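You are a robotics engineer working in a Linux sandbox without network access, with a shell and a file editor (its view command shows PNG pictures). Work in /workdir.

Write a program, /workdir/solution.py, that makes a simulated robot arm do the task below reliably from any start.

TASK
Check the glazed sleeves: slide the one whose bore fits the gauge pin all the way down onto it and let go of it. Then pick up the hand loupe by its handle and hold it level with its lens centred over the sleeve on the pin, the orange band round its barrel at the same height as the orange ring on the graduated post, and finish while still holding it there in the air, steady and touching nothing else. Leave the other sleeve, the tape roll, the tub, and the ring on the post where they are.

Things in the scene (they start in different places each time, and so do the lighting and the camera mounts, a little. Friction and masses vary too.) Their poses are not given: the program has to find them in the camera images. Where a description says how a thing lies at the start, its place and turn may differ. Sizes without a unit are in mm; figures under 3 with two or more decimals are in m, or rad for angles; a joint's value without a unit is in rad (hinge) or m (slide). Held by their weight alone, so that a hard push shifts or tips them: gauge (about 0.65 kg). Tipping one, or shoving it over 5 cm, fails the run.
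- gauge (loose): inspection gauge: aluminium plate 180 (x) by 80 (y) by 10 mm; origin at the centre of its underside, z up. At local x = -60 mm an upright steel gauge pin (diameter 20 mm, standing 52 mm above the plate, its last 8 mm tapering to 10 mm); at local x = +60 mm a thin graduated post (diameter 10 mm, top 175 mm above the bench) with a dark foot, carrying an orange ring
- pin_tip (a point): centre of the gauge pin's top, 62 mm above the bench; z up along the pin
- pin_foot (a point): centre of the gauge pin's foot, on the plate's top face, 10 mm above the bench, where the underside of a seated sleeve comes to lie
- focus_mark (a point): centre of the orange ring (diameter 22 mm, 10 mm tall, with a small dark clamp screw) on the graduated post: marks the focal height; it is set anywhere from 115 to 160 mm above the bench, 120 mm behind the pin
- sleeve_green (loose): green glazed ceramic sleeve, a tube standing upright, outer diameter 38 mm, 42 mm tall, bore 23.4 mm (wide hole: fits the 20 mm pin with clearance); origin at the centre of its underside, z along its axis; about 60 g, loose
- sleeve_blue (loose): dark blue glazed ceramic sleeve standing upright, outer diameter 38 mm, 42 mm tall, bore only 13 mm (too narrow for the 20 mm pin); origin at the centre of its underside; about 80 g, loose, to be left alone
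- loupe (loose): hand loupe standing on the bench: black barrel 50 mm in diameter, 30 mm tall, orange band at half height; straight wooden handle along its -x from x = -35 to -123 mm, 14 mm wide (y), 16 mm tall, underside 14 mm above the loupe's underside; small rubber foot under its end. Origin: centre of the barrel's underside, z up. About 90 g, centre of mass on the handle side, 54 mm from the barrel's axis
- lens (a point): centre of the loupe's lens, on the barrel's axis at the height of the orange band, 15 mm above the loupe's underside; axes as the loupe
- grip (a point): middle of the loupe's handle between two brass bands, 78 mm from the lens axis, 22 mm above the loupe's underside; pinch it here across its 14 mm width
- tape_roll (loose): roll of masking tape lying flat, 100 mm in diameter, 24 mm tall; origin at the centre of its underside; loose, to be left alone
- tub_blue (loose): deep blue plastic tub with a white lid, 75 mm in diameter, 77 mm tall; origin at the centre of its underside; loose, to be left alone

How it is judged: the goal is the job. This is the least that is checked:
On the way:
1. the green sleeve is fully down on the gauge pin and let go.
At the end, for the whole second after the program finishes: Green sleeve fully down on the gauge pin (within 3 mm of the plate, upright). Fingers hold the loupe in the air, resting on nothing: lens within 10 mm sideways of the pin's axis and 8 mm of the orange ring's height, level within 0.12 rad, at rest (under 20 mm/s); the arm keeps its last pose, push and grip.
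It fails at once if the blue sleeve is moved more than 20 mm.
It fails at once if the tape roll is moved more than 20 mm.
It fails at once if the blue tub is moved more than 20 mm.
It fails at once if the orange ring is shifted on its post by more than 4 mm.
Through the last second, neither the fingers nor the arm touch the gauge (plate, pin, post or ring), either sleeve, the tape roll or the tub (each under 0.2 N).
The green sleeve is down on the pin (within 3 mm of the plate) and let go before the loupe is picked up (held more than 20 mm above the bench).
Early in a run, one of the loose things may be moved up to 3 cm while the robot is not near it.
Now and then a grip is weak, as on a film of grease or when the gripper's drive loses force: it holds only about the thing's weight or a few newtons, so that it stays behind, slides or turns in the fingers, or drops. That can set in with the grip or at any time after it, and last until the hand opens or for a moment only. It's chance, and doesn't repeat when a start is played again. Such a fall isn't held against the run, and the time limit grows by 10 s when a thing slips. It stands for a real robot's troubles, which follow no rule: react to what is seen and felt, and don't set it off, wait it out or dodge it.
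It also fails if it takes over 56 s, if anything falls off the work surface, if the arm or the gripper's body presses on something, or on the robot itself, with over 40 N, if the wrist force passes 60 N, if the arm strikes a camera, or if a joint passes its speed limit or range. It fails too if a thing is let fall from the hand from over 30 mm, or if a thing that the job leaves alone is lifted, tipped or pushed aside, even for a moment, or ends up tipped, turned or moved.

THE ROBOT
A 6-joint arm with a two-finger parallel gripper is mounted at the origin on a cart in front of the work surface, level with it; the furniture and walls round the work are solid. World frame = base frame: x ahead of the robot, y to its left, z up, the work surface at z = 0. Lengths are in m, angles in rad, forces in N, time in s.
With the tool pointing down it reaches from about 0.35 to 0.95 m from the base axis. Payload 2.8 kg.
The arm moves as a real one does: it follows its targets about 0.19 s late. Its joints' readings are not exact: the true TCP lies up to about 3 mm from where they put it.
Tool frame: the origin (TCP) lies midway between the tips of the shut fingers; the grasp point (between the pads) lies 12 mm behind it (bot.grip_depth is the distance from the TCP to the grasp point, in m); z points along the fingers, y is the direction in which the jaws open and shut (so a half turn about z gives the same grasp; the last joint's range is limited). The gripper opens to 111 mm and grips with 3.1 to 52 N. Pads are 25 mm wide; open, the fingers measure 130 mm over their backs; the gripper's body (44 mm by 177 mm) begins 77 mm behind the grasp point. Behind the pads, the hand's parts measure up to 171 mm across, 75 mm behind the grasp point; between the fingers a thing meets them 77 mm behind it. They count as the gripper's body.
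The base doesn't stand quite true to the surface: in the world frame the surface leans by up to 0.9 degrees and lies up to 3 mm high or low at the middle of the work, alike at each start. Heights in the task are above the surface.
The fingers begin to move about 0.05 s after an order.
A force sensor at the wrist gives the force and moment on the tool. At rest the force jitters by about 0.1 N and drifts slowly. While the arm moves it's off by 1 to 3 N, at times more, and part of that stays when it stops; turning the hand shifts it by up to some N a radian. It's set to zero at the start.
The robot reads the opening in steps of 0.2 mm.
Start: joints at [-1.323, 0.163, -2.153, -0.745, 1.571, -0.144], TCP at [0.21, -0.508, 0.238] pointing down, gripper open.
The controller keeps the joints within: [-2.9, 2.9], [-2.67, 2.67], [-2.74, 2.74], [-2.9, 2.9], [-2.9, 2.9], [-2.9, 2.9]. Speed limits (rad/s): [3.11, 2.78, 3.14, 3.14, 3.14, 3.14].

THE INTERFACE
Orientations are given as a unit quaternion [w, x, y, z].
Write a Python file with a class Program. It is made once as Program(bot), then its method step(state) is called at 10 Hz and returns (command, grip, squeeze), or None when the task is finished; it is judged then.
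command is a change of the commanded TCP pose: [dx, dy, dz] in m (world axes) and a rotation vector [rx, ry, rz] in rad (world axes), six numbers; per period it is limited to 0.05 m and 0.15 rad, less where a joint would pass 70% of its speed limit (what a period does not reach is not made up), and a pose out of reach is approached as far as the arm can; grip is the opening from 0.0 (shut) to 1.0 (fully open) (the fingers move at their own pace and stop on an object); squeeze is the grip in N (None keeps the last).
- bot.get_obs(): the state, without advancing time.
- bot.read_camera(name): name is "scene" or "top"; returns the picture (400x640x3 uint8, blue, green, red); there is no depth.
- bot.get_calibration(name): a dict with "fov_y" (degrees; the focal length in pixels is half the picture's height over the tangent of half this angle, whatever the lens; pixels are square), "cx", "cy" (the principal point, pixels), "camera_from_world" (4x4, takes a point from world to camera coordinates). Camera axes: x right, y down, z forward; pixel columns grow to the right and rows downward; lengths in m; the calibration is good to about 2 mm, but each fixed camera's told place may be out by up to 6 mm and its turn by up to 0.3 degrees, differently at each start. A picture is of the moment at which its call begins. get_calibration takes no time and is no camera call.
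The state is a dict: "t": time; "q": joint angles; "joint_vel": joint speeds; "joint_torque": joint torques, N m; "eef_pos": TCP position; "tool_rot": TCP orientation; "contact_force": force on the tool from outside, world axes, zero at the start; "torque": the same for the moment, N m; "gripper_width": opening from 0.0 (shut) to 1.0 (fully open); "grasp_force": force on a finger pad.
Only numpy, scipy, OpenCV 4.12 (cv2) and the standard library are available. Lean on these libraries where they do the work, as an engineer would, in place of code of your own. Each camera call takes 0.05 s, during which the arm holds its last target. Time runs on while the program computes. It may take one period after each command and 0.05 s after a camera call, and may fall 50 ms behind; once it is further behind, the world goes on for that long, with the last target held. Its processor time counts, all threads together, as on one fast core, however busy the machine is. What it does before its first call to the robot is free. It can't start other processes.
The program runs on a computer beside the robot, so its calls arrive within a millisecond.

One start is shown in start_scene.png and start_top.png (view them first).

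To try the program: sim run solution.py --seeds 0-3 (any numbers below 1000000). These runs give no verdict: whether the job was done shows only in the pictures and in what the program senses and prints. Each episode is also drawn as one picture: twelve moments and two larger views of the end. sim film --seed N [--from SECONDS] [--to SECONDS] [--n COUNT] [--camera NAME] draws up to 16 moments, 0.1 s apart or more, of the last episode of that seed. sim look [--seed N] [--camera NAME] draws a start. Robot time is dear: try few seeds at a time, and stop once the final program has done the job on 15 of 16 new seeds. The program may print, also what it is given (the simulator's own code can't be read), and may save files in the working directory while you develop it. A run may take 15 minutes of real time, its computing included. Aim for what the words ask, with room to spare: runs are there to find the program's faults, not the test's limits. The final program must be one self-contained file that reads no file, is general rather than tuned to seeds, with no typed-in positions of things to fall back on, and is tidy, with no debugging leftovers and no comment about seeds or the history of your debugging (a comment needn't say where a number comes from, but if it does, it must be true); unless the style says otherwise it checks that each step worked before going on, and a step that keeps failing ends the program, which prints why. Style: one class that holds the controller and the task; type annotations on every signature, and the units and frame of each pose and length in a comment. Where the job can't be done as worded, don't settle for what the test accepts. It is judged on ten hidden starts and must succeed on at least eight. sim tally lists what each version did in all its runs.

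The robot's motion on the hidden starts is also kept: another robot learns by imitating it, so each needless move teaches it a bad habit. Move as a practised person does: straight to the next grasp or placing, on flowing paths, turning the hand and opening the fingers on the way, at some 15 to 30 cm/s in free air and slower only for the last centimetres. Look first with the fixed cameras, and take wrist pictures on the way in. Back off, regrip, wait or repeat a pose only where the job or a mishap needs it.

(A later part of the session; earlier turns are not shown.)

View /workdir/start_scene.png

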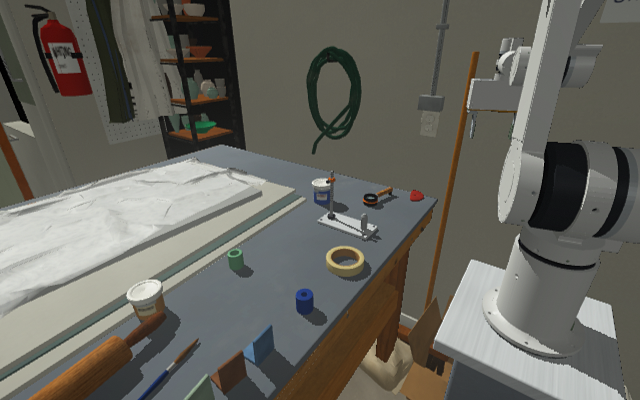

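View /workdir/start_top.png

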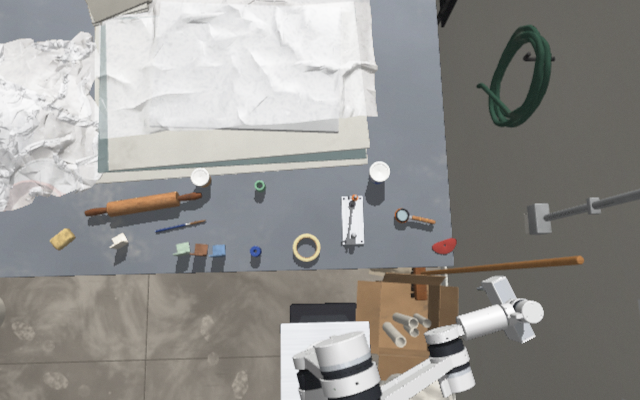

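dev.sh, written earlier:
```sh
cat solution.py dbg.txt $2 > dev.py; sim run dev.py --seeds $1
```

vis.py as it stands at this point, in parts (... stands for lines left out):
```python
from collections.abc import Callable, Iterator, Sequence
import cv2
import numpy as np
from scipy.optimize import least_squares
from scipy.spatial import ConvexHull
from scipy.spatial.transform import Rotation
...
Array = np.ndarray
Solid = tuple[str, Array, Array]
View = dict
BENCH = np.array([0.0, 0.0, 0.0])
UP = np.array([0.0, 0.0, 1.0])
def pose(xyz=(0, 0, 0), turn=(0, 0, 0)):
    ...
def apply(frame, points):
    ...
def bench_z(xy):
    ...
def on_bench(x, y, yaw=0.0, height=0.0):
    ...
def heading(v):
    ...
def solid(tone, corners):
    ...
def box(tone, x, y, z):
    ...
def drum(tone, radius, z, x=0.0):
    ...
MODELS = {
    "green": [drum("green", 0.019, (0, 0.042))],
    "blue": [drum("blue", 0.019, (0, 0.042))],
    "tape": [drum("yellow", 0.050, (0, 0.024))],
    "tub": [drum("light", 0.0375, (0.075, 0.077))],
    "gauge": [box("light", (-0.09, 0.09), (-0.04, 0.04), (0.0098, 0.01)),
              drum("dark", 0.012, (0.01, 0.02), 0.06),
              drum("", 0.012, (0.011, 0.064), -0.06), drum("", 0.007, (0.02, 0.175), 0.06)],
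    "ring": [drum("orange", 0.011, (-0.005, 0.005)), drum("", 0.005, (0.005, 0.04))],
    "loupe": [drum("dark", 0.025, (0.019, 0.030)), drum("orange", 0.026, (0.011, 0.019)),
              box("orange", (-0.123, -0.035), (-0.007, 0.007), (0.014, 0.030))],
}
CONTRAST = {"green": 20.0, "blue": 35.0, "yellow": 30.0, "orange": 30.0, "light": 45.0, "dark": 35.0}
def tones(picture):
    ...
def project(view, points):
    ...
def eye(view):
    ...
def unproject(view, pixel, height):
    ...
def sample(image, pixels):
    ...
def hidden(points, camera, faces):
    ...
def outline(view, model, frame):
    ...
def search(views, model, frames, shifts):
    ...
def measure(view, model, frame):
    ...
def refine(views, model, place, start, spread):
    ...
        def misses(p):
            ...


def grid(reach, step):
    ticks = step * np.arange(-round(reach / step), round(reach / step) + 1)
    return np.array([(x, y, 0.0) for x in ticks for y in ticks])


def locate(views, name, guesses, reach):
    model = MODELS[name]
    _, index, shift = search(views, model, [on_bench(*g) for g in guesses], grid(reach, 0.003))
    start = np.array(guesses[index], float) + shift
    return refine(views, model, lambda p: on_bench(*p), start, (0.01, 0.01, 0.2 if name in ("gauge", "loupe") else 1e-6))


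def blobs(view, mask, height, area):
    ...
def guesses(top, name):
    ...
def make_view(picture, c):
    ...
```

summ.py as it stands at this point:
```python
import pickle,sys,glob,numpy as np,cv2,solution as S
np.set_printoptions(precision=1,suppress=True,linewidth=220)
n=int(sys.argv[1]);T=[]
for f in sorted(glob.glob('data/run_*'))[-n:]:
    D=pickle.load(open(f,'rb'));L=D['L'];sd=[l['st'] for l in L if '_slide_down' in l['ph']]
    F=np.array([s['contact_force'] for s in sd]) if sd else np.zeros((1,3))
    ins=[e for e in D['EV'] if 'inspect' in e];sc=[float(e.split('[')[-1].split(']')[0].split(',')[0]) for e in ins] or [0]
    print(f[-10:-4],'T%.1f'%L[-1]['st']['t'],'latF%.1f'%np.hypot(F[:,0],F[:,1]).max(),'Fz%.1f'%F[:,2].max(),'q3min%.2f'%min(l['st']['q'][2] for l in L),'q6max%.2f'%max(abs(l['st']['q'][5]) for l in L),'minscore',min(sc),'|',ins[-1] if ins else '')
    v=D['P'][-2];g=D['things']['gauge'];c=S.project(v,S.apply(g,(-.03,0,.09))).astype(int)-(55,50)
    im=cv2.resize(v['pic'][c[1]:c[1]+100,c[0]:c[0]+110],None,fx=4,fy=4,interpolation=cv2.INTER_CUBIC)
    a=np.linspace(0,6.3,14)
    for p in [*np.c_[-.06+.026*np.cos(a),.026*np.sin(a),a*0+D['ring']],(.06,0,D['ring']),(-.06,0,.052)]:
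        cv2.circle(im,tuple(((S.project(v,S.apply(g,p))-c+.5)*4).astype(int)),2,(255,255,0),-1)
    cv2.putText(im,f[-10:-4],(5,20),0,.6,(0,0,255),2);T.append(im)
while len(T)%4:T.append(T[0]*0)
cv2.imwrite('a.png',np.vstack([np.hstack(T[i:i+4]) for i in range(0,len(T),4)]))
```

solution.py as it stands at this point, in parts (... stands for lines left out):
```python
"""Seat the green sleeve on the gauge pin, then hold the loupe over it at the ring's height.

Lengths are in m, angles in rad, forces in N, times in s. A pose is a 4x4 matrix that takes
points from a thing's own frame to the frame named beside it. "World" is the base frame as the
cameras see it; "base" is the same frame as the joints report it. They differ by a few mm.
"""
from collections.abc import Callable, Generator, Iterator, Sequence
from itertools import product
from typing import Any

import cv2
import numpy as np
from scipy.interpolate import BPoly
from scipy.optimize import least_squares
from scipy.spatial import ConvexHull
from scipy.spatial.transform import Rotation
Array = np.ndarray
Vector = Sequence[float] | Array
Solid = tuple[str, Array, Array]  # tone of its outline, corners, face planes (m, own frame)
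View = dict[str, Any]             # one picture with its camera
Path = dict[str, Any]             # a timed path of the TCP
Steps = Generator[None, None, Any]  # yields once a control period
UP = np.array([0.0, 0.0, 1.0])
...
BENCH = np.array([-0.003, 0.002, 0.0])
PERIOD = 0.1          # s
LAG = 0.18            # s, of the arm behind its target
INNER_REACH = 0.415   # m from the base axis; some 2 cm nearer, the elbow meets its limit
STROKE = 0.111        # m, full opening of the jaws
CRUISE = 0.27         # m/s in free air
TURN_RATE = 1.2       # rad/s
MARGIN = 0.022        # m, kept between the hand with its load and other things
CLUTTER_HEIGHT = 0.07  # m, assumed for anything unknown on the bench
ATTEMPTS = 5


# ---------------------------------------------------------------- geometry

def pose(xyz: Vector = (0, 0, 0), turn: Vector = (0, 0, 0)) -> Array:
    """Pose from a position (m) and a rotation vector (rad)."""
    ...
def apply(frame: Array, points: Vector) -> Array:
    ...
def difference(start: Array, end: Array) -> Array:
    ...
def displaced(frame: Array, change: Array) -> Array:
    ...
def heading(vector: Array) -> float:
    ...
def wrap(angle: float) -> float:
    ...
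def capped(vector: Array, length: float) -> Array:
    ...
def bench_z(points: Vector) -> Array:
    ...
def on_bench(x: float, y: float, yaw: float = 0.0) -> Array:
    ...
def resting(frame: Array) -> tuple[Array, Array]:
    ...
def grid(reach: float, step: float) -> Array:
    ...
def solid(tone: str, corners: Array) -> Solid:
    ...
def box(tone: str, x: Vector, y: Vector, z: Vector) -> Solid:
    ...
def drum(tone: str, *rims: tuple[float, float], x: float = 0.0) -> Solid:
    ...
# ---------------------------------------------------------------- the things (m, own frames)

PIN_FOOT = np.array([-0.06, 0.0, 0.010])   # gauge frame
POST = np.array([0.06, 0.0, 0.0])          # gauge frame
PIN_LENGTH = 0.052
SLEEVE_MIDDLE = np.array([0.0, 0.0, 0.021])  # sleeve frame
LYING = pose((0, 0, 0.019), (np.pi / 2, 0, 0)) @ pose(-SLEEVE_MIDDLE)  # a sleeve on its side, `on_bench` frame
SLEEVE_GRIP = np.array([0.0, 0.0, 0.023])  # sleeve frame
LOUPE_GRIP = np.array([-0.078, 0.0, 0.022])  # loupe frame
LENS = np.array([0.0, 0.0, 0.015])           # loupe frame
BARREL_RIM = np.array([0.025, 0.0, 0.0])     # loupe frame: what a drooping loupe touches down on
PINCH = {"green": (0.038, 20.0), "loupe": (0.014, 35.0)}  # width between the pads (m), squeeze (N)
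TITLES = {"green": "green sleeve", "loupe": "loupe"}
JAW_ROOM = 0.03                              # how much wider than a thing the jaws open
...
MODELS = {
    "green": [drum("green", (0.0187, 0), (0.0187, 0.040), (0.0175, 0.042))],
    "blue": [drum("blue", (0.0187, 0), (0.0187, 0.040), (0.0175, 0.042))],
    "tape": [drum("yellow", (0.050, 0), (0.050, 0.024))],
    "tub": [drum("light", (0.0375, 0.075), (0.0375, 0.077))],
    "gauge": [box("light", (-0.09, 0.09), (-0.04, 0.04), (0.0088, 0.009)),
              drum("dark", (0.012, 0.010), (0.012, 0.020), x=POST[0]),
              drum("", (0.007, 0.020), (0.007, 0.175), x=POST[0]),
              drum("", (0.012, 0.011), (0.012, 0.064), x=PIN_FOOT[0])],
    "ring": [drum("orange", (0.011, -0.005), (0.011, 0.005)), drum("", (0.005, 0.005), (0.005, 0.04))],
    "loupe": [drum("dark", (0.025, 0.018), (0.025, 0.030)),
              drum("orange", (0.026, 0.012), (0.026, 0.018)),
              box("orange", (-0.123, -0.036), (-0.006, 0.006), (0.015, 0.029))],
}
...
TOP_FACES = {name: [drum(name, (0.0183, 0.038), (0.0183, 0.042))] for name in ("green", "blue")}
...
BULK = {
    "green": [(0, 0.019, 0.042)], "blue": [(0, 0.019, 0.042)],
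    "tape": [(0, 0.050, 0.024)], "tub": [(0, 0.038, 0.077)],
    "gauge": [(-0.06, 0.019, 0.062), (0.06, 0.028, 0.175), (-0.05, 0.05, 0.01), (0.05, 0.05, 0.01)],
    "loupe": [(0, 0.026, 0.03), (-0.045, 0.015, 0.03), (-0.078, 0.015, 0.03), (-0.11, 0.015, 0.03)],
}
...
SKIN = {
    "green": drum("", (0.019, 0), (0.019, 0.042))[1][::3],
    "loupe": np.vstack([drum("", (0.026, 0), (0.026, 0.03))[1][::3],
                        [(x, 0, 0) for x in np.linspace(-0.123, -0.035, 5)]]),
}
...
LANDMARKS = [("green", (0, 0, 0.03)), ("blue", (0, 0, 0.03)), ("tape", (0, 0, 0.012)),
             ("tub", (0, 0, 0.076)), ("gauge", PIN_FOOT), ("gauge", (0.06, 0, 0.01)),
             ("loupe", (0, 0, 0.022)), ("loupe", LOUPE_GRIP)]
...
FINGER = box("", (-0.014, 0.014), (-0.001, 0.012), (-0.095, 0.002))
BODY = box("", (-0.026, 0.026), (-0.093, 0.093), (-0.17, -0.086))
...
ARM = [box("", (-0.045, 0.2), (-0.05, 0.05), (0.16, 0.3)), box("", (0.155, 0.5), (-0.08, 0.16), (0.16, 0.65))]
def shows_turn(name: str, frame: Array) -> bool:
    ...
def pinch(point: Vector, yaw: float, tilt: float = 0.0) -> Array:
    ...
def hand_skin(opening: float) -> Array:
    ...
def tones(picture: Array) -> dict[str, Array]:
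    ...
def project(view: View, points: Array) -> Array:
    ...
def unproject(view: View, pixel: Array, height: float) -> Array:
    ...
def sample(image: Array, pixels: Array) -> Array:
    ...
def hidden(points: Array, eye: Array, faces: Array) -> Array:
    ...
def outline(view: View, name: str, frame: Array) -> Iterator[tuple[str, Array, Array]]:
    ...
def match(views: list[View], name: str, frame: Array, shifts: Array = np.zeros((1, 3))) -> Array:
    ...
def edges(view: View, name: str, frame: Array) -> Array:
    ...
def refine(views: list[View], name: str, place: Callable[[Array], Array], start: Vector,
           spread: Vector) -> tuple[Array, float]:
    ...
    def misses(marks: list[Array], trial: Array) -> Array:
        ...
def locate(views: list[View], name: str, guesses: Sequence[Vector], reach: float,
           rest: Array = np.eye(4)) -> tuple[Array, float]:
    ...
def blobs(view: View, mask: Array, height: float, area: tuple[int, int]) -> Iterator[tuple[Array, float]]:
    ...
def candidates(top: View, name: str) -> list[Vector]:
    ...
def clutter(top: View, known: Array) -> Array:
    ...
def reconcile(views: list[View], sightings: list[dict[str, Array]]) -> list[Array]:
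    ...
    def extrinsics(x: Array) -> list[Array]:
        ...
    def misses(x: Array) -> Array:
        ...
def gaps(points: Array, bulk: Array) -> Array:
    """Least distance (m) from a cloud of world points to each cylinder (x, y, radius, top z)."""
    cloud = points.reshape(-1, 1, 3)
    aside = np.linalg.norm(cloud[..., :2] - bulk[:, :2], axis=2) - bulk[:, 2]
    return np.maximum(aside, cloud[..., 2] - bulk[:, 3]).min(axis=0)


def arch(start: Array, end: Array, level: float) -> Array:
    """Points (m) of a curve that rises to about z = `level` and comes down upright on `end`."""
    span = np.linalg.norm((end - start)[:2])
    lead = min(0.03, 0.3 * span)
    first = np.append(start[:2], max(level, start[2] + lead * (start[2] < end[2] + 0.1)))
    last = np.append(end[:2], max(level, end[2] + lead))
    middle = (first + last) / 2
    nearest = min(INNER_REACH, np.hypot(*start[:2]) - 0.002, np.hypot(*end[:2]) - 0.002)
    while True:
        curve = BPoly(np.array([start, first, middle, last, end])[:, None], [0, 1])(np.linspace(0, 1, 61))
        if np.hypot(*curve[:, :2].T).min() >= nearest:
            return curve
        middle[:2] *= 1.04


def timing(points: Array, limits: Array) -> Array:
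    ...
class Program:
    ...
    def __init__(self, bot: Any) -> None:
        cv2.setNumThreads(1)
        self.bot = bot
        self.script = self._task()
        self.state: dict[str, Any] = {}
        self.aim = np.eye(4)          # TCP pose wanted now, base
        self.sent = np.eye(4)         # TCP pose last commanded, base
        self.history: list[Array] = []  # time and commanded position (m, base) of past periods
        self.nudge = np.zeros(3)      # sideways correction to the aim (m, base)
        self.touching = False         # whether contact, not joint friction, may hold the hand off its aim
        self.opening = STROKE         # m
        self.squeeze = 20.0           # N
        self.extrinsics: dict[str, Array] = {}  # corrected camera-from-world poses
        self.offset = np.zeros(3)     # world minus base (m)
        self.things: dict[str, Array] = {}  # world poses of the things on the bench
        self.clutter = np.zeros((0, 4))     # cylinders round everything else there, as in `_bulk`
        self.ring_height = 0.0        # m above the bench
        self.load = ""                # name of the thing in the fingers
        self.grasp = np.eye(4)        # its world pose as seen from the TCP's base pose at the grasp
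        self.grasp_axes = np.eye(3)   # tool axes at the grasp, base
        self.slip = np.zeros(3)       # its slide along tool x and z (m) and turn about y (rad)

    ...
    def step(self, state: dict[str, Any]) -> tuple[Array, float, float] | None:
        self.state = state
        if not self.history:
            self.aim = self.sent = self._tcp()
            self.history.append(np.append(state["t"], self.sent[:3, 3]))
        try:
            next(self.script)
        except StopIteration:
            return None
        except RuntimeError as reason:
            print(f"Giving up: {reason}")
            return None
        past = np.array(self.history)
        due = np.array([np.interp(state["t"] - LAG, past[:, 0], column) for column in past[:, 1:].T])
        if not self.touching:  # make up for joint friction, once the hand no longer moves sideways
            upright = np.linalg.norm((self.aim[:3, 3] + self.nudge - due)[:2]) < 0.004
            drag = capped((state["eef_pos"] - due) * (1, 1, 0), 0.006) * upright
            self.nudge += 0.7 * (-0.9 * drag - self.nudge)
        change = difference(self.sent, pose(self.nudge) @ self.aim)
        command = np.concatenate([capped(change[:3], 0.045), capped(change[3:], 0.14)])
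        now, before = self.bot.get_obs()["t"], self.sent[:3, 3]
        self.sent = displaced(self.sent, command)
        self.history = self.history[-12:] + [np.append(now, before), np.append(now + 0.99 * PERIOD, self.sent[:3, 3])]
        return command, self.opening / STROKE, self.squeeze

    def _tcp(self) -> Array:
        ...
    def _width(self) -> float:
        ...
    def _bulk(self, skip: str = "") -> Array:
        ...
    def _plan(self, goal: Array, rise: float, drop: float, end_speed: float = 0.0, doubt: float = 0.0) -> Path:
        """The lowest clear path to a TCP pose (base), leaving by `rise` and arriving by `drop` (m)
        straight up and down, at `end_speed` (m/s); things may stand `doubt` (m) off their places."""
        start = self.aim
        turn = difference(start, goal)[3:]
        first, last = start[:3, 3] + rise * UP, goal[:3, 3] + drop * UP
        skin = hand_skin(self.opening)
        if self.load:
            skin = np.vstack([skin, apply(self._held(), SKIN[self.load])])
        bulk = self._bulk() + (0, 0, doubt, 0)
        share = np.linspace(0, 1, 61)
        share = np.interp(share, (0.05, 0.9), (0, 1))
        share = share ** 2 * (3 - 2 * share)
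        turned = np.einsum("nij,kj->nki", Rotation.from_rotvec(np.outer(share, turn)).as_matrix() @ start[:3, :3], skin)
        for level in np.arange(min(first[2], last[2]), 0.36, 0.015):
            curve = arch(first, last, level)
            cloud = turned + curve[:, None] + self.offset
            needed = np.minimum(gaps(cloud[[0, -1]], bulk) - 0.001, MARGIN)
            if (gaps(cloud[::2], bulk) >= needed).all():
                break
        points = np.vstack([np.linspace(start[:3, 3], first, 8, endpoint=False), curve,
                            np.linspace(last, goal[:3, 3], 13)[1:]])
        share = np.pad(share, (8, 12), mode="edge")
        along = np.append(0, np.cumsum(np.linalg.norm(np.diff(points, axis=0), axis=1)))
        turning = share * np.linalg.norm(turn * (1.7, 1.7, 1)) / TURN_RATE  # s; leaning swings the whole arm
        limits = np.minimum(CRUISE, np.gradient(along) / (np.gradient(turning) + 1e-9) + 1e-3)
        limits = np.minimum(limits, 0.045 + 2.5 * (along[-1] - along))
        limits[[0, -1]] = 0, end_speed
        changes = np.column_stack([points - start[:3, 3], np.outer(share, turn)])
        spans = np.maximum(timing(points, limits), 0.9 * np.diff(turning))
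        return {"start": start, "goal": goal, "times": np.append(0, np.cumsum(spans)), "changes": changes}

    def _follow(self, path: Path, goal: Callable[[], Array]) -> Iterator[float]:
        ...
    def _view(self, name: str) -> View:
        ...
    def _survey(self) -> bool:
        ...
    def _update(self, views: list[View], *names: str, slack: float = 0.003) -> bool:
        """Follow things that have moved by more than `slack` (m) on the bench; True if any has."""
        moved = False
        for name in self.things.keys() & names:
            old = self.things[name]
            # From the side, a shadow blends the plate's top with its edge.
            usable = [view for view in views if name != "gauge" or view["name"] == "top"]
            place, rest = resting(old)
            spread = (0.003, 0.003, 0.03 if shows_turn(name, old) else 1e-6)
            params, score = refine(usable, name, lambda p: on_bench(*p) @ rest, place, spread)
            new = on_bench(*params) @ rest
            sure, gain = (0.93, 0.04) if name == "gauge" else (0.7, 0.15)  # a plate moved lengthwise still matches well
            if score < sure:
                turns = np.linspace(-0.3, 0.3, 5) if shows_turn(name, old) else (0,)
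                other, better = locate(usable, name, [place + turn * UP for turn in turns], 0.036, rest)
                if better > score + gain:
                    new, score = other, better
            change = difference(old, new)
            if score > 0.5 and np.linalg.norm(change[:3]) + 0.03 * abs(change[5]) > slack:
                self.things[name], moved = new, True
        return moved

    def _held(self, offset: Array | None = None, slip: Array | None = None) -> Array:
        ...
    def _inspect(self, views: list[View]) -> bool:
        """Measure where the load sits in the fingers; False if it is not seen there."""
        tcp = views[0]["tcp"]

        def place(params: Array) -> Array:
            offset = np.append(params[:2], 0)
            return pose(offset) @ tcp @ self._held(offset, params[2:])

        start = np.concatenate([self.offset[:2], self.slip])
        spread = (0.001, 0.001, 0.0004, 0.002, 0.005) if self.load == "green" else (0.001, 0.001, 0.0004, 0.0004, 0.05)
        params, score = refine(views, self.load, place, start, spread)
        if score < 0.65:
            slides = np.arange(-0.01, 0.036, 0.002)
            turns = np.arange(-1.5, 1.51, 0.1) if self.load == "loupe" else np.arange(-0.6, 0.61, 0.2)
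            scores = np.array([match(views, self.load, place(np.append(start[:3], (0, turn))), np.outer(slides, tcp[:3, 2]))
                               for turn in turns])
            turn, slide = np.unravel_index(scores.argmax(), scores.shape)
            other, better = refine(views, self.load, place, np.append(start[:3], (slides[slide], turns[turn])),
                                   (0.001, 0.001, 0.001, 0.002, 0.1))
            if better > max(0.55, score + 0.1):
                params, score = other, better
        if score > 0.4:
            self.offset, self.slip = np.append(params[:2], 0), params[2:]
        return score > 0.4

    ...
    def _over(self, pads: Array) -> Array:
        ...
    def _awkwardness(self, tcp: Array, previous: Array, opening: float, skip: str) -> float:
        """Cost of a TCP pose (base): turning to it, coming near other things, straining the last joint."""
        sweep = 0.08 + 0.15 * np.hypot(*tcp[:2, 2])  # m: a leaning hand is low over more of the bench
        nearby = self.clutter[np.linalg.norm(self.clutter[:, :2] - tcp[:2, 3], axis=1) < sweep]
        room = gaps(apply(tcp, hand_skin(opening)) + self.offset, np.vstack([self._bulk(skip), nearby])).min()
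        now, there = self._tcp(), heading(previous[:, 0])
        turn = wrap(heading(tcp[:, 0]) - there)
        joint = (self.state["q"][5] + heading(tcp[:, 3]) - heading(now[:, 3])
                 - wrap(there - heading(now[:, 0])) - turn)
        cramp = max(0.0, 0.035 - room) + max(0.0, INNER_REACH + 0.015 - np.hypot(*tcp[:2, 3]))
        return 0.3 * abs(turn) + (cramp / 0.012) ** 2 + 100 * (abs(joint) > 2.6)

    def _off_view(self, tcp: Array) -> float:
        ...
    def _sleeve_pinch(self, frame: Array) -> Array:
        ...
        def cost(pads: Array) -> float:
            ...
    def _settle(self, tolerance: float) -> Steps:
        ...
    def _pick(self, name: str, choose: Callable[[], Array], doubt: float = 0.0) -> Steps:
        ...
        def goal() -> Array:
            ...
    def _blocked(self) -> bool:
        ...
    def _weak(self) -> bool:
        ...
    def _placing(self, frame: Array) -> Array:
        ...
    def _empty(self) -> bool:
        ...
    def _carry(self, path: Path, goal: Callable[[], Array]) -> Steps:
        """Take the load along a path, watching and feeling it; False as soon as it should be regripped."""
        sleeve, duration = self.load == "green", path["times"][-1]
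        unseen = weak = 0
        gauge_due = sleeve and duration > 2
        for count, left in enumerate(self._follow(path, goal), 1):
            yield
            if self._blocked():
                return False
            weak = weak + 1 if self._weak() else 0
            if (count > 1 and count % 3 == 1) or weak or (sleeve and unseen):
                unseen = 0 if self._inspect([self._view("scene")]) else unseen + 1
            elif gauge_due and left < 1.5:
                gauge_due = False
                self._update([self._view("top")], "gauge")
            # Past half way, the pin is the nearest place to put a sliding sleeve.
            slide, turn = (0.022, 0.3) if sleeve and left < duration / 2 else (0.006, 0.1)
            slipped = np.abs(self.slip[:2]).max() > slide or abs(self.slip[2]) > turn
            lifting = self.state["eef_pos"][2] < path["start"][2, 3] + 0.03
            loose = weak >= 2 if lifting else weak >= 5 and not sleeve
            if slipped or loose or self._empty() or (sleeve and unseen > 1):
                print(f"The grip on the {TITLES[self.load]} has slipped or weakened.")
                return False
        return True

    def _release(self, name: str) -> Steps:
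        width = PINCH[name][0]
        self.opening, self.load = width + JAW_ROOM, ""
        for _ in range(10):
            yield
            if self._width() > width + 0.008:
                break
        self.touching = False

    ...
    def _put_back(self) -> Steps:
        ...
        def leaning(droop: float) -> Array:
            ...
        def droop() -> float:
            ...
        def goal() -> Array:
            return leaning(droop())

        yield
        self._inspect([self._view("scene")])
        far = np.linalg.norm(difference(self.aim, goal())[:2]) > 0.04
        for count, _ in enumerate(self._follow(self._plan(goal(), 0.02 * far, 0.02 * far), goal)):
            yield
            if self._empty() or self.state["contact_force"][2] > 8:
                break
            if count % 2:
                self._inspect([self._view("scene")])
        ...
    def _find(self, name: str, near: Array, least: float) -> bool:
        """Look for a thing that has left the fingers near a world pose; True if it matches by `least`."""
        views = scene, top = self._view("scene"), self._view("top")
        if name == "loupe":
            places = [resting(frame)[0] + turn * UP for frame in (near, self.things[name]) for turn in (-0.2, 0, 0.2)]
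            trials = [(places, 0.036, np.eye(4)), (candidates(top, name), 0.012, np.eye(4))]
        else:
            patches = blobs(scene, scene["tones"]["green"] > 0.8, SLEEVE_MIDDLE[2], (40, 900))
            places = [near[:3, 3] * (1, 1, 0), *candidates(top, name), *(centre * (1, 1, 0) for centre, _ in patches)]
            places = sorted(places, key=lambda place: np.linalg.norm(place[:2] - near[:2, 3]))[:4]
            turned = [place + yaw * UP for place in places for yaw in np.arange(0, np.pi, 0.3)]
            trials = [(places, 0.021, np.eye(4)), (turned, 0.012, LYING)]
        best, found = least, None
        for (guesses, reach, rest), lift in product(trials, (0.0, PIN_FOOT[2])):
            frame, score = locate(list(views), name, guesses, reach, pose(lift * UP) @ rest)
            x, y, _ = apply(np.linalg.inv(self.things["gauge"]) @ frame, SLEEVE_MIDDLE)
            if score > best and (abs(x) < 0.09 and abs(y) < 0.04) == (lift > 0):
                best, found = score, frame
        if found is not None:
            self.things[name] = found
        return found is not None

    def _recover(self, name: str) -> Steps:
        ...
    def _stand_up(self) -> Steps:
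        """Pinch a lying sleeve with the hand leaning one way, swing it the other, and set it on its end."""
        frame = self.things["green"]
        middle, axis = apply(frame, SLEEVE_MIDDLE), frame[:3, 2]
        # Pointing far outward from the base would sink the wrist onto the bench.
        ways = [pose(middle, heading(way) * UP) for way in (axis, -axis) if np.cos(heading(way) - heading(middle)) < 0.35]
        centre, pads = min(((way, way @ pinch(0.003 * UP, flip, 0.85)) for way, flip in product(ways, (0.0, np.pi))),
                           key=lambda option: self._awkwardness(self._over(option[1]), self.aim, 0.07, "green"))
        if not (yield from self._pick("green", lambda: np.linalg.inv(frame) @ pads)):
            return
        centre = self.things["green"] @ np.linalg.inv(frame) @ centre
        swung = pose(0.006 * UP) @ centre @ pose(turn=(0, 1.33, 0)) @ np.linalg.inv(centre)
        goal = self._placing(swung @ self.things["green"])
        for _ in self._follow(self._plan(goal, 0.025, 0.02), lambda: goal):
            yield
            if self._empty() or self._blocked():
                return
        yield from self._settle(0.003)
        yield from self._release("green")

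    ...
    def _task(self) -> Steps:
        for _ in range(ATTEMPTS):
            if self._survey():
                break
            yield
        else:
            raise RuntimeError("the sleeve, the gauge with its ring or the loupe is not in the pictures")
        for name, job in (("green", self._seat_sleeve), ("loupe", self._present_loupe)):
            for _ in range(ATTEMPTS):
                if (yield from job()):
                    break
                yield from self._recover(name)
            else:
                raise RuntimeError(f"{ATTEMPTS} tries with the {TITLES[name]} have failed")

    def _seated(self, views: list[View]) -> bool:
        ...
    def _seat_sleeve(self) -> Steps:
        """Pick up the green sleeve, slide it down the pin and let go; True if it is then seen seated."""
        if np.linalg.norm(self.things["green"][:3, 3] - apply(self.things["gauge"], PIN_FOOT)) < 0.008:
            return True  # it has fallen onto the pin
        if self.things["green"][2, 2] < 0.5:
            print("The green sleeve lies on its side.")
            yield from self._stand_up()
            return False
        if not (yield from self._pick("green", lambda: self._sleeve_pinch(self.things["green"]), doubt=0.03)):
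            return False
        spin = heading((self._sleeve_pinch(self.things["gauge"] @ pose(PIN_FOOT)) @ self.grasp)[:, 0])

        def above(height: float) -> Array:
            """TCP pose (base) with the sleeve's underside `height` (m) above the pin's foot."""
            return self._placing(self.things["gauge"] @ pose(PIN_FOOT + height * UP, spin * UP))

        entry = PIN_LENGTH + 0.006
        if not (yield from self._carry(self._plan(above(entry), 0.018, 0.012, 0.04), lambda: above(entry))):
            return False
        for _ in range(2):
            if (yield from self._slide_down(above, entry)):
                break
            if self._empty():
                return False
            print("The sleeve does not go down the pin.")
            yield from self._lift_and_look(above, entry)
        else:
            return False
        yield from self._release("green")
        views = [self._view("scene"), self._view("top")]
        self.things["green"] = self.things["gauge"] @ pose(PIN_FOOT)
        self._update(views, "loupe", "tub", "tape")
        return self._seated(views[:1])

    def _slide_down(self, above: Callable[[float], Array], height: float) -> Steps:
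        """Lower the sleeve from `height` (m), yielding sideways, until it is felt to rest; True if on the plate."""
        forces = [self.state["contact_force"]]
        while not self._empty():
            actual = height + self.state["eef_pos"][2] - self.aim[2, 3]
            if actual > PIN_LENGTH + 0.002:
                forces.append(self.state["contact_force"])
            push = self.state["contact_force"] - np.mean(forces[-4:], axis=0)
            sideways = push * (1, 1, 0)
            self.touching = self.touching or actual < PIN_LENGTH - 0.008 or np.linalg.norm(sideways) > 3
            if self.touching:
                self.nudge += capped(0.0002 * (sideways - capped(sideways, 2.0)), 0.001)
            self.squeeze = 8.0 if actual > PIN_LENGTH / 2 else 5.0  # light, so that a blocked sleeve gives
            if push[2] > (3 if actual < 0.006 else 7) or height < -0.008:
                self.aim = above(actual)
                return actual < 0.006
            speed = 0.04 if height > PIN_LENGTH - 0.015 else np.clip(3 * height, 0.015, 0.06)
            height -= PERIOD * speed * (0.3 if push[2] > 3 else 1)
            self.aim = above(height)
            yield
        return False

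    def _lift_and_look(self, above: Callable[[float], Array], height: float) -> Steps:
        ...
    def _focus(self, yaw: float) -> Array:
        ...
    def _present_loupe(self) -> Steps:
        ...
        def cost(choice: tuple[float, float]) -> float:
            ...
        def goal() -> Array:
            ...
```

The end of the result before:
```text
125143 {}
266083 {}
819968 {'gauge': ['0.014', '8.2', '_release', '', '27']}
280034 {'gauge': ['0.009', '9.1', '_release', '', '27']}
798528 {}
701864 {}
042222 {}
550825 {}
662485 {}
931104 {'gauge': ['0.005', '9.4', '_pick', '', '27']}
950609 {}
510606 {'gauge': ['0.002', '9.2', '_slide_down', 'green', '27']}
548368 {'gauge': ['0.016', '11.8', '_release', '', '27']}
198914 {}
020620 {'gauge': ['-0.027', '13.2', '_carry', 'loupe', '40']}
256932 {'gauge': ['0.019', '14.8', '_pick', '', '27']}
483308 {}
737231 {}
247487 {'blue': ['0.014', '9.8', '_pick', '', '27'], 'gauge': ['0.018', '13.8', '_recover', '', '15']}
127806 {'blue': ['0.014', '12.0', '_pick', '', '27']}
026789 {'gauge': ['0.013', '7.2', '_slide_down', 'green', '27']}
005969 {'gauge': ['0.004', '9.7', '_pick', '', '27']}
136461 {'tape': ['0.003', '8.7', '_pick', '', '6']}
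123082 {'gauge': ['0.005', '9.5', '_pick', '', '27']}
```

```bash
cd /workdir; python - <<'E'
s=open('solution.py').read()
def rep(a,b):
    global s
    assert s.count(a)==1,a
    s=s.replace(a,b)
rep('''        room = gaps(apply(tcp, hand_skin(opening)) + self.offset, np.vstack([self._bulk(skip), nearby])).min()
''','''        skin = apply(tcp, hand_skin(opening)) + self.offset
        rooms = np.append(gaps(skin, self._bulk(skip)), gaps(skin, nearby).min(initial=1.0))
''')
rep('''        cramp = max(0.0, 0.035 - room) + max(0.0, INNER_REACH + 0.015 - np.hypot(*tcp[:2, 3]))
        return 0.3 * abs(turn) + (cramp / 0.012) ** 2 + 100 * (abs(joint) > 2.6)
''','''        cramps = np.append(0.032 - rooms, INNER_REACH + 0.015 - np.hypot(*tcp[:2, 3])).clip(0)
        return 0.3 * abs(turn) + np.sum((cramps / 0.012) ** 2) + 100 * (abs(joint) > 2.6)
''')
rep('0.0, 0.023])  # sleeve frame','0.0, 0.027])    # sleeve frame')
rep('(0.022, 0.3) if sleeve','(0.018, 0.3) if sleeve')
rep('''def arch(start: Array, end: Array, level: float) -> Array:
    """Points (m) of a curve that rises to about z = `level` and comes down upright on `end`."""''','''def arch(start: Array, end: Array, level: float, landing: bool) -> Array:
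    """Points (m, base) of a curve that rises to about z = `level`; if `landing`, it ends going down."""''')
rep('max(level, end[2] + lead))','max(level, end[2] + lead * landing))')
rep('arch(first, last, level)','arch(first, last, level, drop > 0)')
rep('''    def _release(self, name: str) -> Steps:
        width = PINCH[name][0]
        self.opening, self.load = width + JAW_ROOM, ""
''','''    def _release(self, name: str, room: float = JAW_ROOM) -> Steps:
        """Open the jaws `room` (m) wider than a thing."""
        width = PINCH[name][0]
        self.opening, self.load = width + room, ""
''')
rep('''        yield from self._release("green")
        views =''','''        yield from self._release("green", 0.02)
        views =''')
rep('''            if self._empty() or self.state["contact_force"][2] > 8:
                break
''','''            if self._empty() or self.state["contact_force"][2] > 8:
                self.aim = self._tcp()
                break
''')
rep('''        views = scene, top = self._view("scene"), self._view("top")
''','''        views = scene, top = [self._view("scene"), self._view("top")]
        self._update(views, "gauge")
''')
rep('locate(list(views), name','locate(views, name')
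rep('''PIN_FOOT)) < 0.008:
            return True  # it has fallen onto the pin''','''PIN_FOOT)) < 0.018:
            return True  # so near, it can only be on the pin''')
rep('''        self.grasp = np.eye(4)        # its world pose as seen from the TCP's base pose at the grasp
''','''        self.grasp = np.eye(4)        # its pose in the tool frame at the grasp, were the offset zero
''')
rep('''        self.history = self.history[-12:] + [np.append(now, before), np.append(now + 0.99 * PERIOD, self.sent[:3, 3])]
''','''        ramp = [np.append(now, before), np.append(now + 0.99 * PERIOD, self.sent[:3, 3])]
        self.history = self.history[-12:] + ramp
''')
rep('''        share = np.linspace(0, 1, 61)
        share = np.interp(share, (0.05, 0.9), (0, 1))
''','''        share = np.interp(np.linspace(0, 1, ARCH_POINTS), (0.05, 0.9), (0, 1))  # of the turn, done so far
''')
rep('''        turned = np.einsum("nij,kj->nki", Rotation.from_rotvec(np.outer(share, turn)).as_matrix() @ start[:3, :3], skin)
''','''        axes = Rotation.from_rotvec(np.outer(share, turn)).as_matrix() @ start[:3, :3]
        turned = np.einsum("nij,kj->nki", axes, skin)
''')
rep('''        curve = BPoly(np.array([start, first, middle, last, end])[:, None], [0, 1])(np.linspace(0, 1, 61))
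''','''        bezier = BPoly(np.array([start, first, middle, last, end])[:, None], [0, 1])
        curve = bezier(np.linspace(0, 1, ARCH_POINTS))
''')
rep('ATTEMPTS = 5','ARCH_POINTS = 61\nATTEMPTS = 5')
rep('''            sure, gain = (0.93, 0.04) if name == "gauge" else (0.7, 0.15)  # a plate moved lengthwise still matches well
''','''            # A plate moved lengthwise still matches well where it was.
            sure, gain = (0.93, 0.04) if name == "gauge" else (0.7, 0.15)
''')
rep('''        start = np.concatenate([self.offset[:2], self.slip])
        spread = (0.001, 0.001, 0.0004, 0.002, 0.005) if self.load == "green" else (0.001, 0.001, 0.0004, 0.0004, 0.05)
        params, score = refine(views, self.load, place, start, spread)
        if score < 0.65:
''','''        start = np.concatenate([self.offset[:2], self.slip])
        give = (0.002, 0.005) if self.load == "green" else (0.0004, 0.05)  # a sleeve slides, a loupe turns
        params, score = refine(views, self.load, place, start, (0.001, 0.001, 0.0004, *give))
        if score < 0.65:
''')
rep('''            scores = np.array([match(views, self.load, place(np.append(start[:3], (0, turn))), np.outer(slides, tcp[:3, 2]))
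                               for turn in turns])
''','''            scores = np.array([match(views, self.load, place(np.append(start[:3], (0, turn))),
                                     np.outer(slides, tcp[:3, 2])) for turn in turns])
''')
rep('''            places = [resting(frame)[0] + turn * UP for frame in (near, self.things[name]) for turn in (-0.2, 0, 0.2)]
''','''            places = [resting(frame)[0] + turn * UP
                      for frame, turn in product((near, self.things[name]), (-0.2, 0, 0.2))]
''')
rep('''            places = [near[:3, 3] * (1, 1, 0), *candidates(top, name), *(centre * (1, 1, 0) for centre, _ in patches)]
''','''            places = [near[:3, 3] * (1, 1, 0), *candidates(top, name), *(spot * (1, 1, 0) for spot, _ in patches)]
''')
rep('''        ways = [pose(middle, heading(way) * UP) for way in (axis, -axis) if np.cos(heading(way) - heading(middle)) < 0.35]
        centre, pads = min(((way, way @ pinch(0.003 * UP, flip, 0.85)) for way, flip in product(ways, (0.0, np.pi))),
                           key=lambda option: self._awkwardness(self._over(option[1]), self.aim, 0.07, "green"))
''','''        ways = [pose(middle, heading(way) * UP) for way in (axis, -axis)
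                if np.cos(heading(way) - heading(middle)) < 0.35]
        options = [(way, way @ pinch(0.003 * UP, flip, 0.85)) for way, flip in product(ways, (0.0, np.pi))]
        centre, pads = min(options, key=lambda pair: self._awkwardness(self._over(pair[1]), self.aim, 0.07, "green"))
''')
rep('''"""Lower the sleeve from `height` (m), yielding sideways, until it is felt to rest; True if on the plate."""''','''"""Lower the sleeve from `height` (m), giving way sideways, until it rests; True if on the plate."""''')
rep('''            actual = height + self.state["eef_pos"][2] - self.aim[2, 3]
''','''            actual = height + self.state["eef_pos"][2] - self.aim[2, 3]  # m above the pin's foot
''')
rep('''        entry = PIN_LENGTH + 0.006
''','''        entry = PIN_LENGTH + 0.006  # m above the pin's foot
''')
rep('''points from a thing's own frame''','''points from a thing's own frame''')
rep('''as the joints report it. They differ by a few mm.
''','''as the joints report it. They differ by a few mm.

Things are found by fitting their outlines to both cameras' pictures. What the fingers hold is
measured in the same way while it is carried, so each placing is aimed by the thing itself.
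''')
open('solution.py','w').write(s)
E
sh dev.sh 8-9 | grep -v drawn; sh dev.sh 112 | grep -v drawn; python summ.py 3; python t8.py 3
cat > t9.py <<'E'
import pickle,glob,numpy as np,solution as S
np.set_printoptions(precision=1,suppress=True)
for f in sorted(glob.glob('data/run_*')):
    D=pickle.load(open(f,'rb'))
    if D['L'][-1]['load']!='loupe': continue
    V=D['P'][-2:]
    for v in V: v['tones']=S.tones(v['pic']); v['screens']=v['screens'][:3]
    fl=[d[1] for v in D['P'] for d in v['draw'] if d[0]=='loupe'][-1]
    if S.match(V[1:],'loupe',fl)[0]<.45: continue
    p,q=S.refine(V,'loupe',lambda p:S.pose(p)@fl,np.zeros(3),[.01]*3)
    g=D['things']['gauge'];s,_=S.refine(V[1:],'gauge',lambda p:S.pose(p)@g,np.zeros(3),[.005,.005,1e-6])
    print(f[-10:-4],'lens - wanted (mm)',(S.apply(S.pose(p)@fl,S.LENS)-S.apply(S.pose(s)@g,(-.06,0,D['ring'])))*1e3,round(q,2))
E
python t9.py; sed -n 1,175p solution.py
```

View /workdir/a.png

```text
seed 8: ran (16.67 s, 0.28 s of it while the program computed)
  peaks (forces smoothed over 0.04 s; joint_speed as a share of its limit): {'wrist_N': 9.88, 'joint_speed': 0.36}
  printed:
    /workdir/data/run_1799216531884244568.pkl
    0.05 survey True {'green': [393.0, 228.0], 'blue': [565.0, 318.0], 'tape': [404.0, 5.0], 'tub': [704.0, -266.0], 'gauge': [577.0, 99.0], 'loupe': [497.0, -362.0]} ring 153.6
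    3.05 MOVED green [16.4  4.3  0.   0.   0.  -0. ] [5.4] [98.3]
    3.10 MOVED green [ 0.1  0.2  0.   0.   0.  -0. ] [100.] [100.]
seed 9: ran (16.79 s, 0.24 s of it while the program computed)
  peaks (forces smoothed over 0.04 s; joint_speed as a share of its limit): {'wrist_N': 8.78, 'joint_speed': 0.33}
  printed:
    /workdir/data/run_1799216541428602820.pkl
    0.05 survey True {'green': [521.0, 378.0], 'blue': [413.0, 231.0], 'tape': [440.0, 31.0], 'tub': [737.0, -241.0], 'gauge': [561.0, -160.0], 'loupe': [627.0, -327.0]} ring 128.0
    3.65 MOVED green [-12.9  19.6  -0.   -0.    0.    0. ] [-0.8] [100.]
    3.70 MOVED green [-0.2 -0.1 -0.   0.   0.  -0. ] [99.8] [99.9]
2 run
seed 112: ran (17.62 s, 0.37 s of it while the program computed)
  peaks (forces smoothed over 0.04 s; joint_speed as a share of its limit): {'wrist_N': 7.47, 'joint_speed': 0.46}
  printed:
    /workdir/data/run_1799216602988369391.pkl
    0.05 survey True {'green': [447.0, 233.0], 'blue': [575.0, 303.0], 'tape': [412.0, 80.0], 'tub': [674.0, -220.0], 'gauge': [569.0, 93.0], 'loupe': [575.0, -397.0]} ring 118.4
    4.53 MOVED loupe [28.2  5.9  0.1 -0.  -0.   2.6] [-8.] [89.7]
1 run
244568 T15.2 latF3.0 Fz0.4 q3min-2.65 q6max1.33 minscore 0.8 | 15.17 inspect loupe True off [2.  1.9] slip [ 0.1  0.  -2.6] [0.8]
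602820 T15.3 latF1.9 Fz0.2 q3min-2.60 q6max1.84 minscore 0.87 | 15.34 inspect loupe True off [2.6 2.7] slip [ 0.5 -0.1 -4.3] [0.93]
369391 T16.2 latF2.0 Fz0.3 q3min-2.62 q6max1.48 minscore 0.59 | 16.17 inspect loupe True off [3.  4.3] slip [-1.2 -0.4 -6. ] [0.83]
244568 {}
602820 {}
369391 {}
819968 lens - wanted (mm) [-2.8  0.4 -0.6] 0.78
701864 lens - wanted (mm) [-3.2  3.7  0.7] 0.79
042222 lens - wanted (mm) [ 0.7 -0.4  0.5] 0.77
550825 lens - wanted (mm) [-1.6  1.3  1.8] 0.81
662485 lens - wanted (mm) [-0.4  1.   0.4] 0.66
931104 lens - wanted (mm) [1.1 0.8 0.5] 0.68
510606 lens - wanted (mm) [-0.3  2.2  1.5] 0.77
548368 lens - wanted (mm) [-1.2  0.9  0.7] 0.81
483308 lens - wanted (mm) [0.3 1.3 1.3] 0.8
026789 lens - wanted (mm) [2.  0.5 1.2] 0.73
005969 lens - wanted (mm) [ 0.2 -0.2  0.7] 0.69
136461 lens - wanted (mm) [-0.7  0.9  1.4] 0.77
123082 lens - wanted (mm) [-3.3  2.6  1.5] 0.78
244568 lens - wanted (mm) [ 0.3 -0.3 -0.2] 0.65
602820 lens - wanted (mm) [1.  1.6 0.9] 0.79
369391 lens - wanted (mm) [-0.8  1.2  1. ] 0.77
"""Seat the green sleeve on the gauge pin, then hold the loupe over it at the ring's height.

Lengths are in m, angles in rad, forces in N, times in s. A pose is a 4x4 matrix that takes
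points from a thing's own frame to the frame named beside it. "World" is the base frame as the
cameras see it; "base" is the same frame as the joints report it. They differ by a few mm.

Things are found by fitting their outlines to both cameras' pictures. What the fingers hold is
measured in the same way while it is carried, so each placing is aimed by the thing itself.
"""
from collections.abc import Callable, Generator, Iterator, Sequence
from itertools import product
from typing import Any

import cv2
import numpy as np
from scipy.interpolate import BPoly
from scipy.optimize import least_squares
from scipy.spatial import ConvexHull
from scipy.spatial.transform import Rotation

Array = np.ndarray
Vector = Sequence[float] | Array
Solid = tuple[str, Array, Array]  # tone of its outline, corners, face planes (m, own frame)
View = dict[str, Any]             # one picture with its camera
Path = dict[str, Any]             # a timed path of the TCP
Steps = Generator[None, None, Any]  # yields once a control period

UP = np.array([0.0, 0.0, 1.0])
# Bench top in the world, z = a + b x + c y (m): fitted to both cameras, alike at each start.
BENCH = np.array([-0.003, 0.002, 0.0])
PERIOD = 0.1          # s
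LAG = 0.18            # s, of the arm behind its target
INNER_REACH = 0.415   # m from the base axis; some 2 cm nearer, the elbow meets its limit
STROKE = 0.111        # m, full opening of the jaws
CRUISE = 0.27         # m/s in free air
TURN_RATE = 1.2       # rad/s
MARGIN = 0.022        # m, kept between the hand with its load and other things
CLUTTER_HEIGHT = 0.07  # m, assumed for anything unknown on the bench
ARCH_POINTS = 61
ATTEMPTS = 5


# ---------------------------------------------------------------- geometry

def pose(xyz: Vector = (0, 0, 0), turn: Vector = (0, 0, 0)) -> Array:
    """Pose from a position (m) and a rotation vector (rad)."""
    out = np.eye(4)
    out[:3, :3] = cv2.Rodrigues(np.array(turn, float))[0]
    out[:3, 3] = xyz
    return out


def apply(frame: Array, points: Vector) -> Array:
    """Points (m) taken through a pose."""
    return np.asarray(points) @ frame[:3, :3].T + frame[:3, 3]


def difference(start: Array, end: Array) -> Array:
    """Shift (m) and rotation vector (rad) from one pose to another, in their common axes."""
    turn = Rotation.from_matrix(end[:3, :3] @ start[:3, :3].T).as_rotvec()
    return np.concatenate([end[:3, 3] - start[:3, 3], turn])


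def displaced(frame: Array, change: Array) -> Array:
    """The pose after a shift and turn as `difference` gives them."""
    out = pose(turn=change[3:]) @ frame
    out[:3, 3] = frame[:3, 3] + change[:3]
    return out


def heading(vector: Array) -> float:
    """Direction of a world vector seen from above (rad)."""
    return float(np.arctan2(vector[1], vector[0]))


def wrap(angle: float) -> float:
    return (angle + np.pi) % (2 * np.pi) - np.pi


def capped(vector: Array, length: float) -> Array:
    return vector * min(1.0, length / (np.linalg.norm(vector) + 1e-12))


def bench_z(points: Vector) -> Array:
    """World z (m) of the bench under world points."""
    return BENCH[0] + np.asarray(points)[..., :2] @ BENCH[1:]


def on_bench(x: float, y: float, yaw: float = 0.0) -> Array:
    """World pose of a thing standing on the bench at x, y (m)."""
    return pose((x, y, bench_z((x, y))), (BENCH[2], -BENCH[1], 0)) @ pose(turn=yaw * UP)


def resting(frame: Array) -> tuple[Array, Array]:
    """Split a world pose into its place (x, y in m, yaw) and its pose in that place's `on_bench` frame."""
    place = np.append(frame[:2, 3], heading(frame[:, 0]))
    return place, np.linalg.inv(on_bench(*place)) @ frame


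def grid(reach: float, step: float) -> Array:
    """Level shifts (m) filling a square."""
    ticks = step * np.arange(-round(reach / step), round(reach / step) + 1)
    return np.array([(x, y, 0.0) for x, y in product(ticks, ticks)])


def solid(tone: str, corners: Array) -> Solid:
    return tone, corners, np.unique(ConvexHull(corners).equations.round(7), axis=0)


def box(tone: str, x: Vector, y: Vector, z: Vector) -> Solid:
    """A box between the given bounds (m, own frame)."""
    return solid(tone, np.array(list(product(x, y, z)), float))


def drum(tone: str, *rims: tuple[float, float], x: float = 0.0) -> Solid:
    """An upright round body through rims of (radius, z), its axis at x (m, own frame)."""
    angles = np.linspace(0, 2 * np.pi, 24, endpoint=False)
    return solid(tone, np.array([(x + r * np.cos(a), r * np.sin(a), z) for r, z in rims for a in angles]))


# ---------------------------------------------------------------- the things (m, own frames)

PIN_FOOT = np.array([-0.06, 0.0, 0.010])   # gauge frame
POST = np.array([0.06, 0.0, 0.0])          # gauge frame
PIN_LENGTH = 0.052
SLEEVE_MIDDLE = np.array([0.0, 0.0, 0.021])  # sleeve frame
LYING = pose((0, 0, 0.019), (np.pi / 2, 0, 0)) @ pose(-SLEEVE_MIDDLE)  # a sleeve on its side, `on_bench` frame
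SLEEVE_GRIP = np.array([0.0, 0.0, 0.027])    # sleeve frame
LOUPE_GRIP = np.array([-0.078, 0.0, 0.022])  # loupe frame
LENS = np.array([0.0, 0.0, 0.015])           # loupe frame
BARREL_RIM = np.array([0.025, 0.0, 0.0])     # loupe frame: what a drooping loupe touches down on
PINCH = {"green": (0.038, 20.0), "loupe": (0.014, 35.0)}  # width between the pads (m), squeeze (N)
TITLES = {"green": "green sleeve", "loupe": "loupe"}
JAW_ROOM = 0.03                              # how much wider than a thing the jaws open

# What the cameras see of each thing; a solid without a tone only hides others.
MODELS = {
    "green": [drum("green", (0.0187, 0), (0.0187, 0.040), (0.0175, 0.042))],
    "blue": [drum("blue", (0.0187, 0), (0.0187, 0.040), (0.0175, 0.042))],
    "tape": [drum("yellow", (0.050, 0), (0.050, 0.024))],
    "tub": [drum("light", (0.0375, 0.075), (0.0375, 0.077))],
    "gauge": [box("light", (-0.09, 0.09), (-0.04, 0.04), (0.0088, 0.009)),
              drum("dark", (0.012, 0.010), (0.012, 0.020), x=POST[0]),
              drum("", (0.007, 0.020), (0.007, 0.175), x=POST[0]),
              drum("", (0.012, 0.011), (0.012, 0.064), x=PIN_FOOT[0])],
    "ring": [drum("orange", (0.011, -0.005), (0.011, 0.005)), drum("", (0.005, 0.005), (0.005, 0.04))],
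    "loupe": [drum("dark", (0.025, 0.018), (0.025, 0.030)),
              drum("orange", (0.026, 0.012), (0.026, 0.018)),
              box("orange", (-0.123, -0.036), (-0.006, 0.006), (0.015, 0.029))],
}
# From above, a sleeve's wall is too dim to see: only its top face shows.
TOP_FACES = {name: [drum(name, (0.0183, 0.038), (0.0183, 0.042))] for name in ("green", "blue")}
# Upright cylinders to keep clear of: x in the thing's frame, radius, height.
BULK = {
    "green": [(0, 0.019, 0.042)], "blue": [(0, 0.019, 0.042)],
    "tape": [(0, 0.050, 0.024)], "tub": [(0, 0.038, 0.077)],
    "gauge": [(-0.06, 0.019, 0.062), (0.06, 0.028, 0.175), (-0.05, 0.05, 0.01), (0.05, 0.05, 0.01)],
    "loupe": [(0, 0.026, 0.03), (-0.045, 0.015, 0.03), (-0.078, 0.015, 0.03), (-0.11, 0.015, 0.03)],
}
# Points on a carried thing's surface.
SKIN = {
    "green": drum("", (0.019, 0), (0.019, 0.042))[1][::3],
    "loupe": np.vstack([drum("", (0.026, 0), (0.026, 0.03))[1][::3],
                        [(x, 0, 0) for x in np.linspace(-0.123, -0.035, 5)]]),
}
# Points that tie the two cameras together.
LANDMARKS = [("green", (0, 0, 0.03)), ("blue", (0, 0, 0.03)), ("tape", (0, 0, 0.012)),
             ("tub", (0, 0, 0.076)), ("gauge", PIN_FOOT), ("gauge", (0.06, 0, 0.01)),
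             ("loupe", (0, 0, 0.022)), ("loupe", LOUPE_GRIP)]

# The hand, in the tool frame. A finger's y is counted from its pad.
FINGER = box("", (-0.014, 0.014), (-0.001, 0.012), (-0.095, 0.002))
BODY = box("", (-0.026, 0.026), (-0.093, 0.093), (-0.17, -0.086))
# Where the wrist link and the rest of the arm may be: from the TCP, x back along the arm, z up.
ARM = [box("", (-0.045, 0.2), (-0.05, 0.05), (0.16, 0.3)), box("", (0.155, 0.5), (-0.08, 0.16), (0.16, 0.65))]
```

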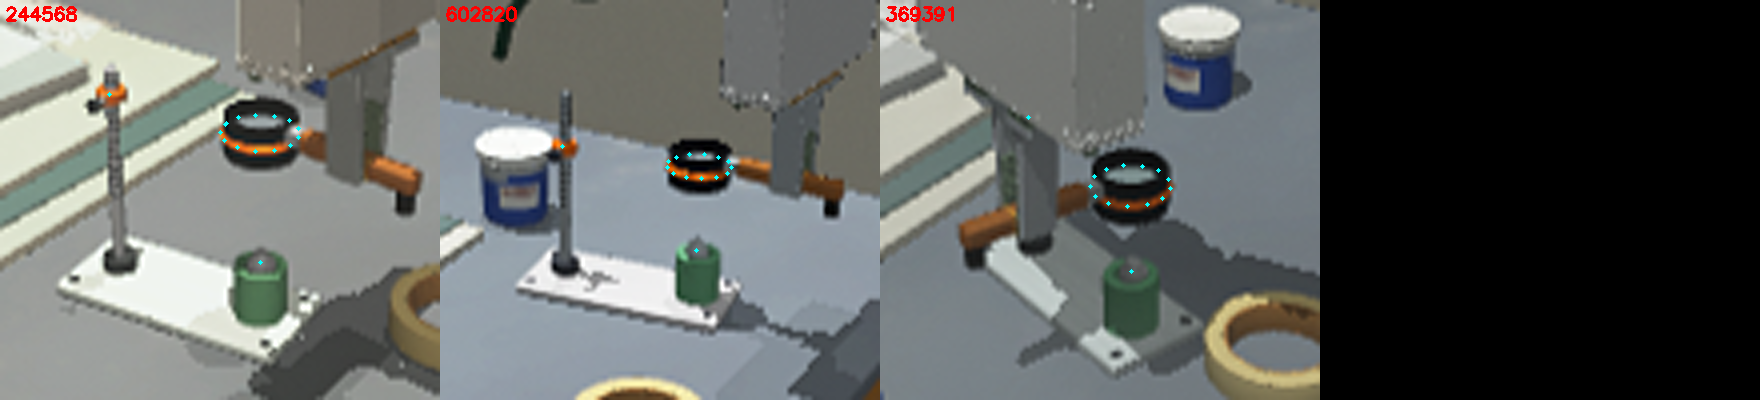

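```bash
cd /workdir; python - <<'E'
s=open('solution.py').read()
a='''tries with the {TITLES[name]} have failed")
'''
assert s.count(a)==1
s=s.replace(a,a+'''        print(f"The sleeve is seated and the loupe is held {self.ring_height * 1000:.0f} mm above the bench.")
''')
open('solution.py','w').write(s)
E
md5sum solution.py; sim run solution.py --seeds 500-507 | tee final1.log | grep -v drawn
```

```text
235f65e0b1fce68c285d4e3e069d9c23  solution.py
seed 500: ran (15.42 s, 0.22 s of it while the program computed)
  peaks (forces smoothed over 0.04 s; joint_speed as a share of its limit): {'wrist_N': 9.88, 'joint_speed': 0.26}
  printed:
    The sleeve is seated and the loupe is held 137 mm above the bench.
seed 501: ran (17.22 s, 0.38 s of it while the program computed)
  peaks (forces smoothed over 0.04 s; joint_speed as a share of its limit): {'wrist_N': 9.6, 'joint_speed': 0.45}
  printed:
    The sleeve is seated and the loupe is held 154 mm above the bench.
seed 502: ran (25.52 s, 0.62 s of it while the program computed)
  peaks (forces smoothed over 0.04 s; joint_speed as a share of its limit): {'wrist_N': 7.16, 'joint_speed': 0.4}
  printed:
    The grip on the green sleeve has slipped or weakened.
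    The grip on the loupe has slipped or weakened.
    The sleeve is seated and the loupe is held 137 mm above the bench.
seed 503: ran (16.57 s, 0.22 s of it while the program computed)
  peaks (forces smoothed over 0.04 s; joint_speed as a share of its limit): {'wrist_N': 8.28, 'joint_speed': 0.36}
  printed:
    The sleeve is seated and the loupe is held 156 mm above the bench.
seed 504: ran (15.89 s, 0.29 s of it while the program computed)
  peaks (forces smoothed over 0.04 s; joint_speed as a share of its limit): {'wrist_N': 8.51, 'joint_speed': 0.33}
  printed:
    The sleeve is seated and the loupe is held 157 mm above the bench.
seed 505: ran (17.38 s, 0.43 s of it while the program computed)
  peaks (forces smoothed over 0.04 s; joint_speed as a share of its limit): {'wrist_N': 10.84, 'joint_speed': 0.36}
  printed:
    The grip on the loupe has slipped or weakened.
    The sleeve is seated and the loupe is held 151 mm above the bench.
seed 506: ran (24.71 s, 0.56 s of it while the program computed)
  peaks (forces smoothed over 0.04 s; joint_speed as a share of its limit): {'wrist_N': 22.22, 'joint_speed': 0.4}
  printed:
    The grip on the green sleeve has slipped or weakened.
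    The sleeve does not go down the pin.
    The hand has run into something.
    The sleeve is seated and the loupe is held 140 mm above the bench.
seed 507: ran (16.67 s, 0.28 s of it while the program computed)
  peaks (forces smoothed over 0.04 s; joint_speed as a share of its limit): {'wrist_N': 11.03, 'joint_speed': 0.45}
  printed:
    The sleeve is seated and the loupe is held 116 mm above the bench.
8 run
```

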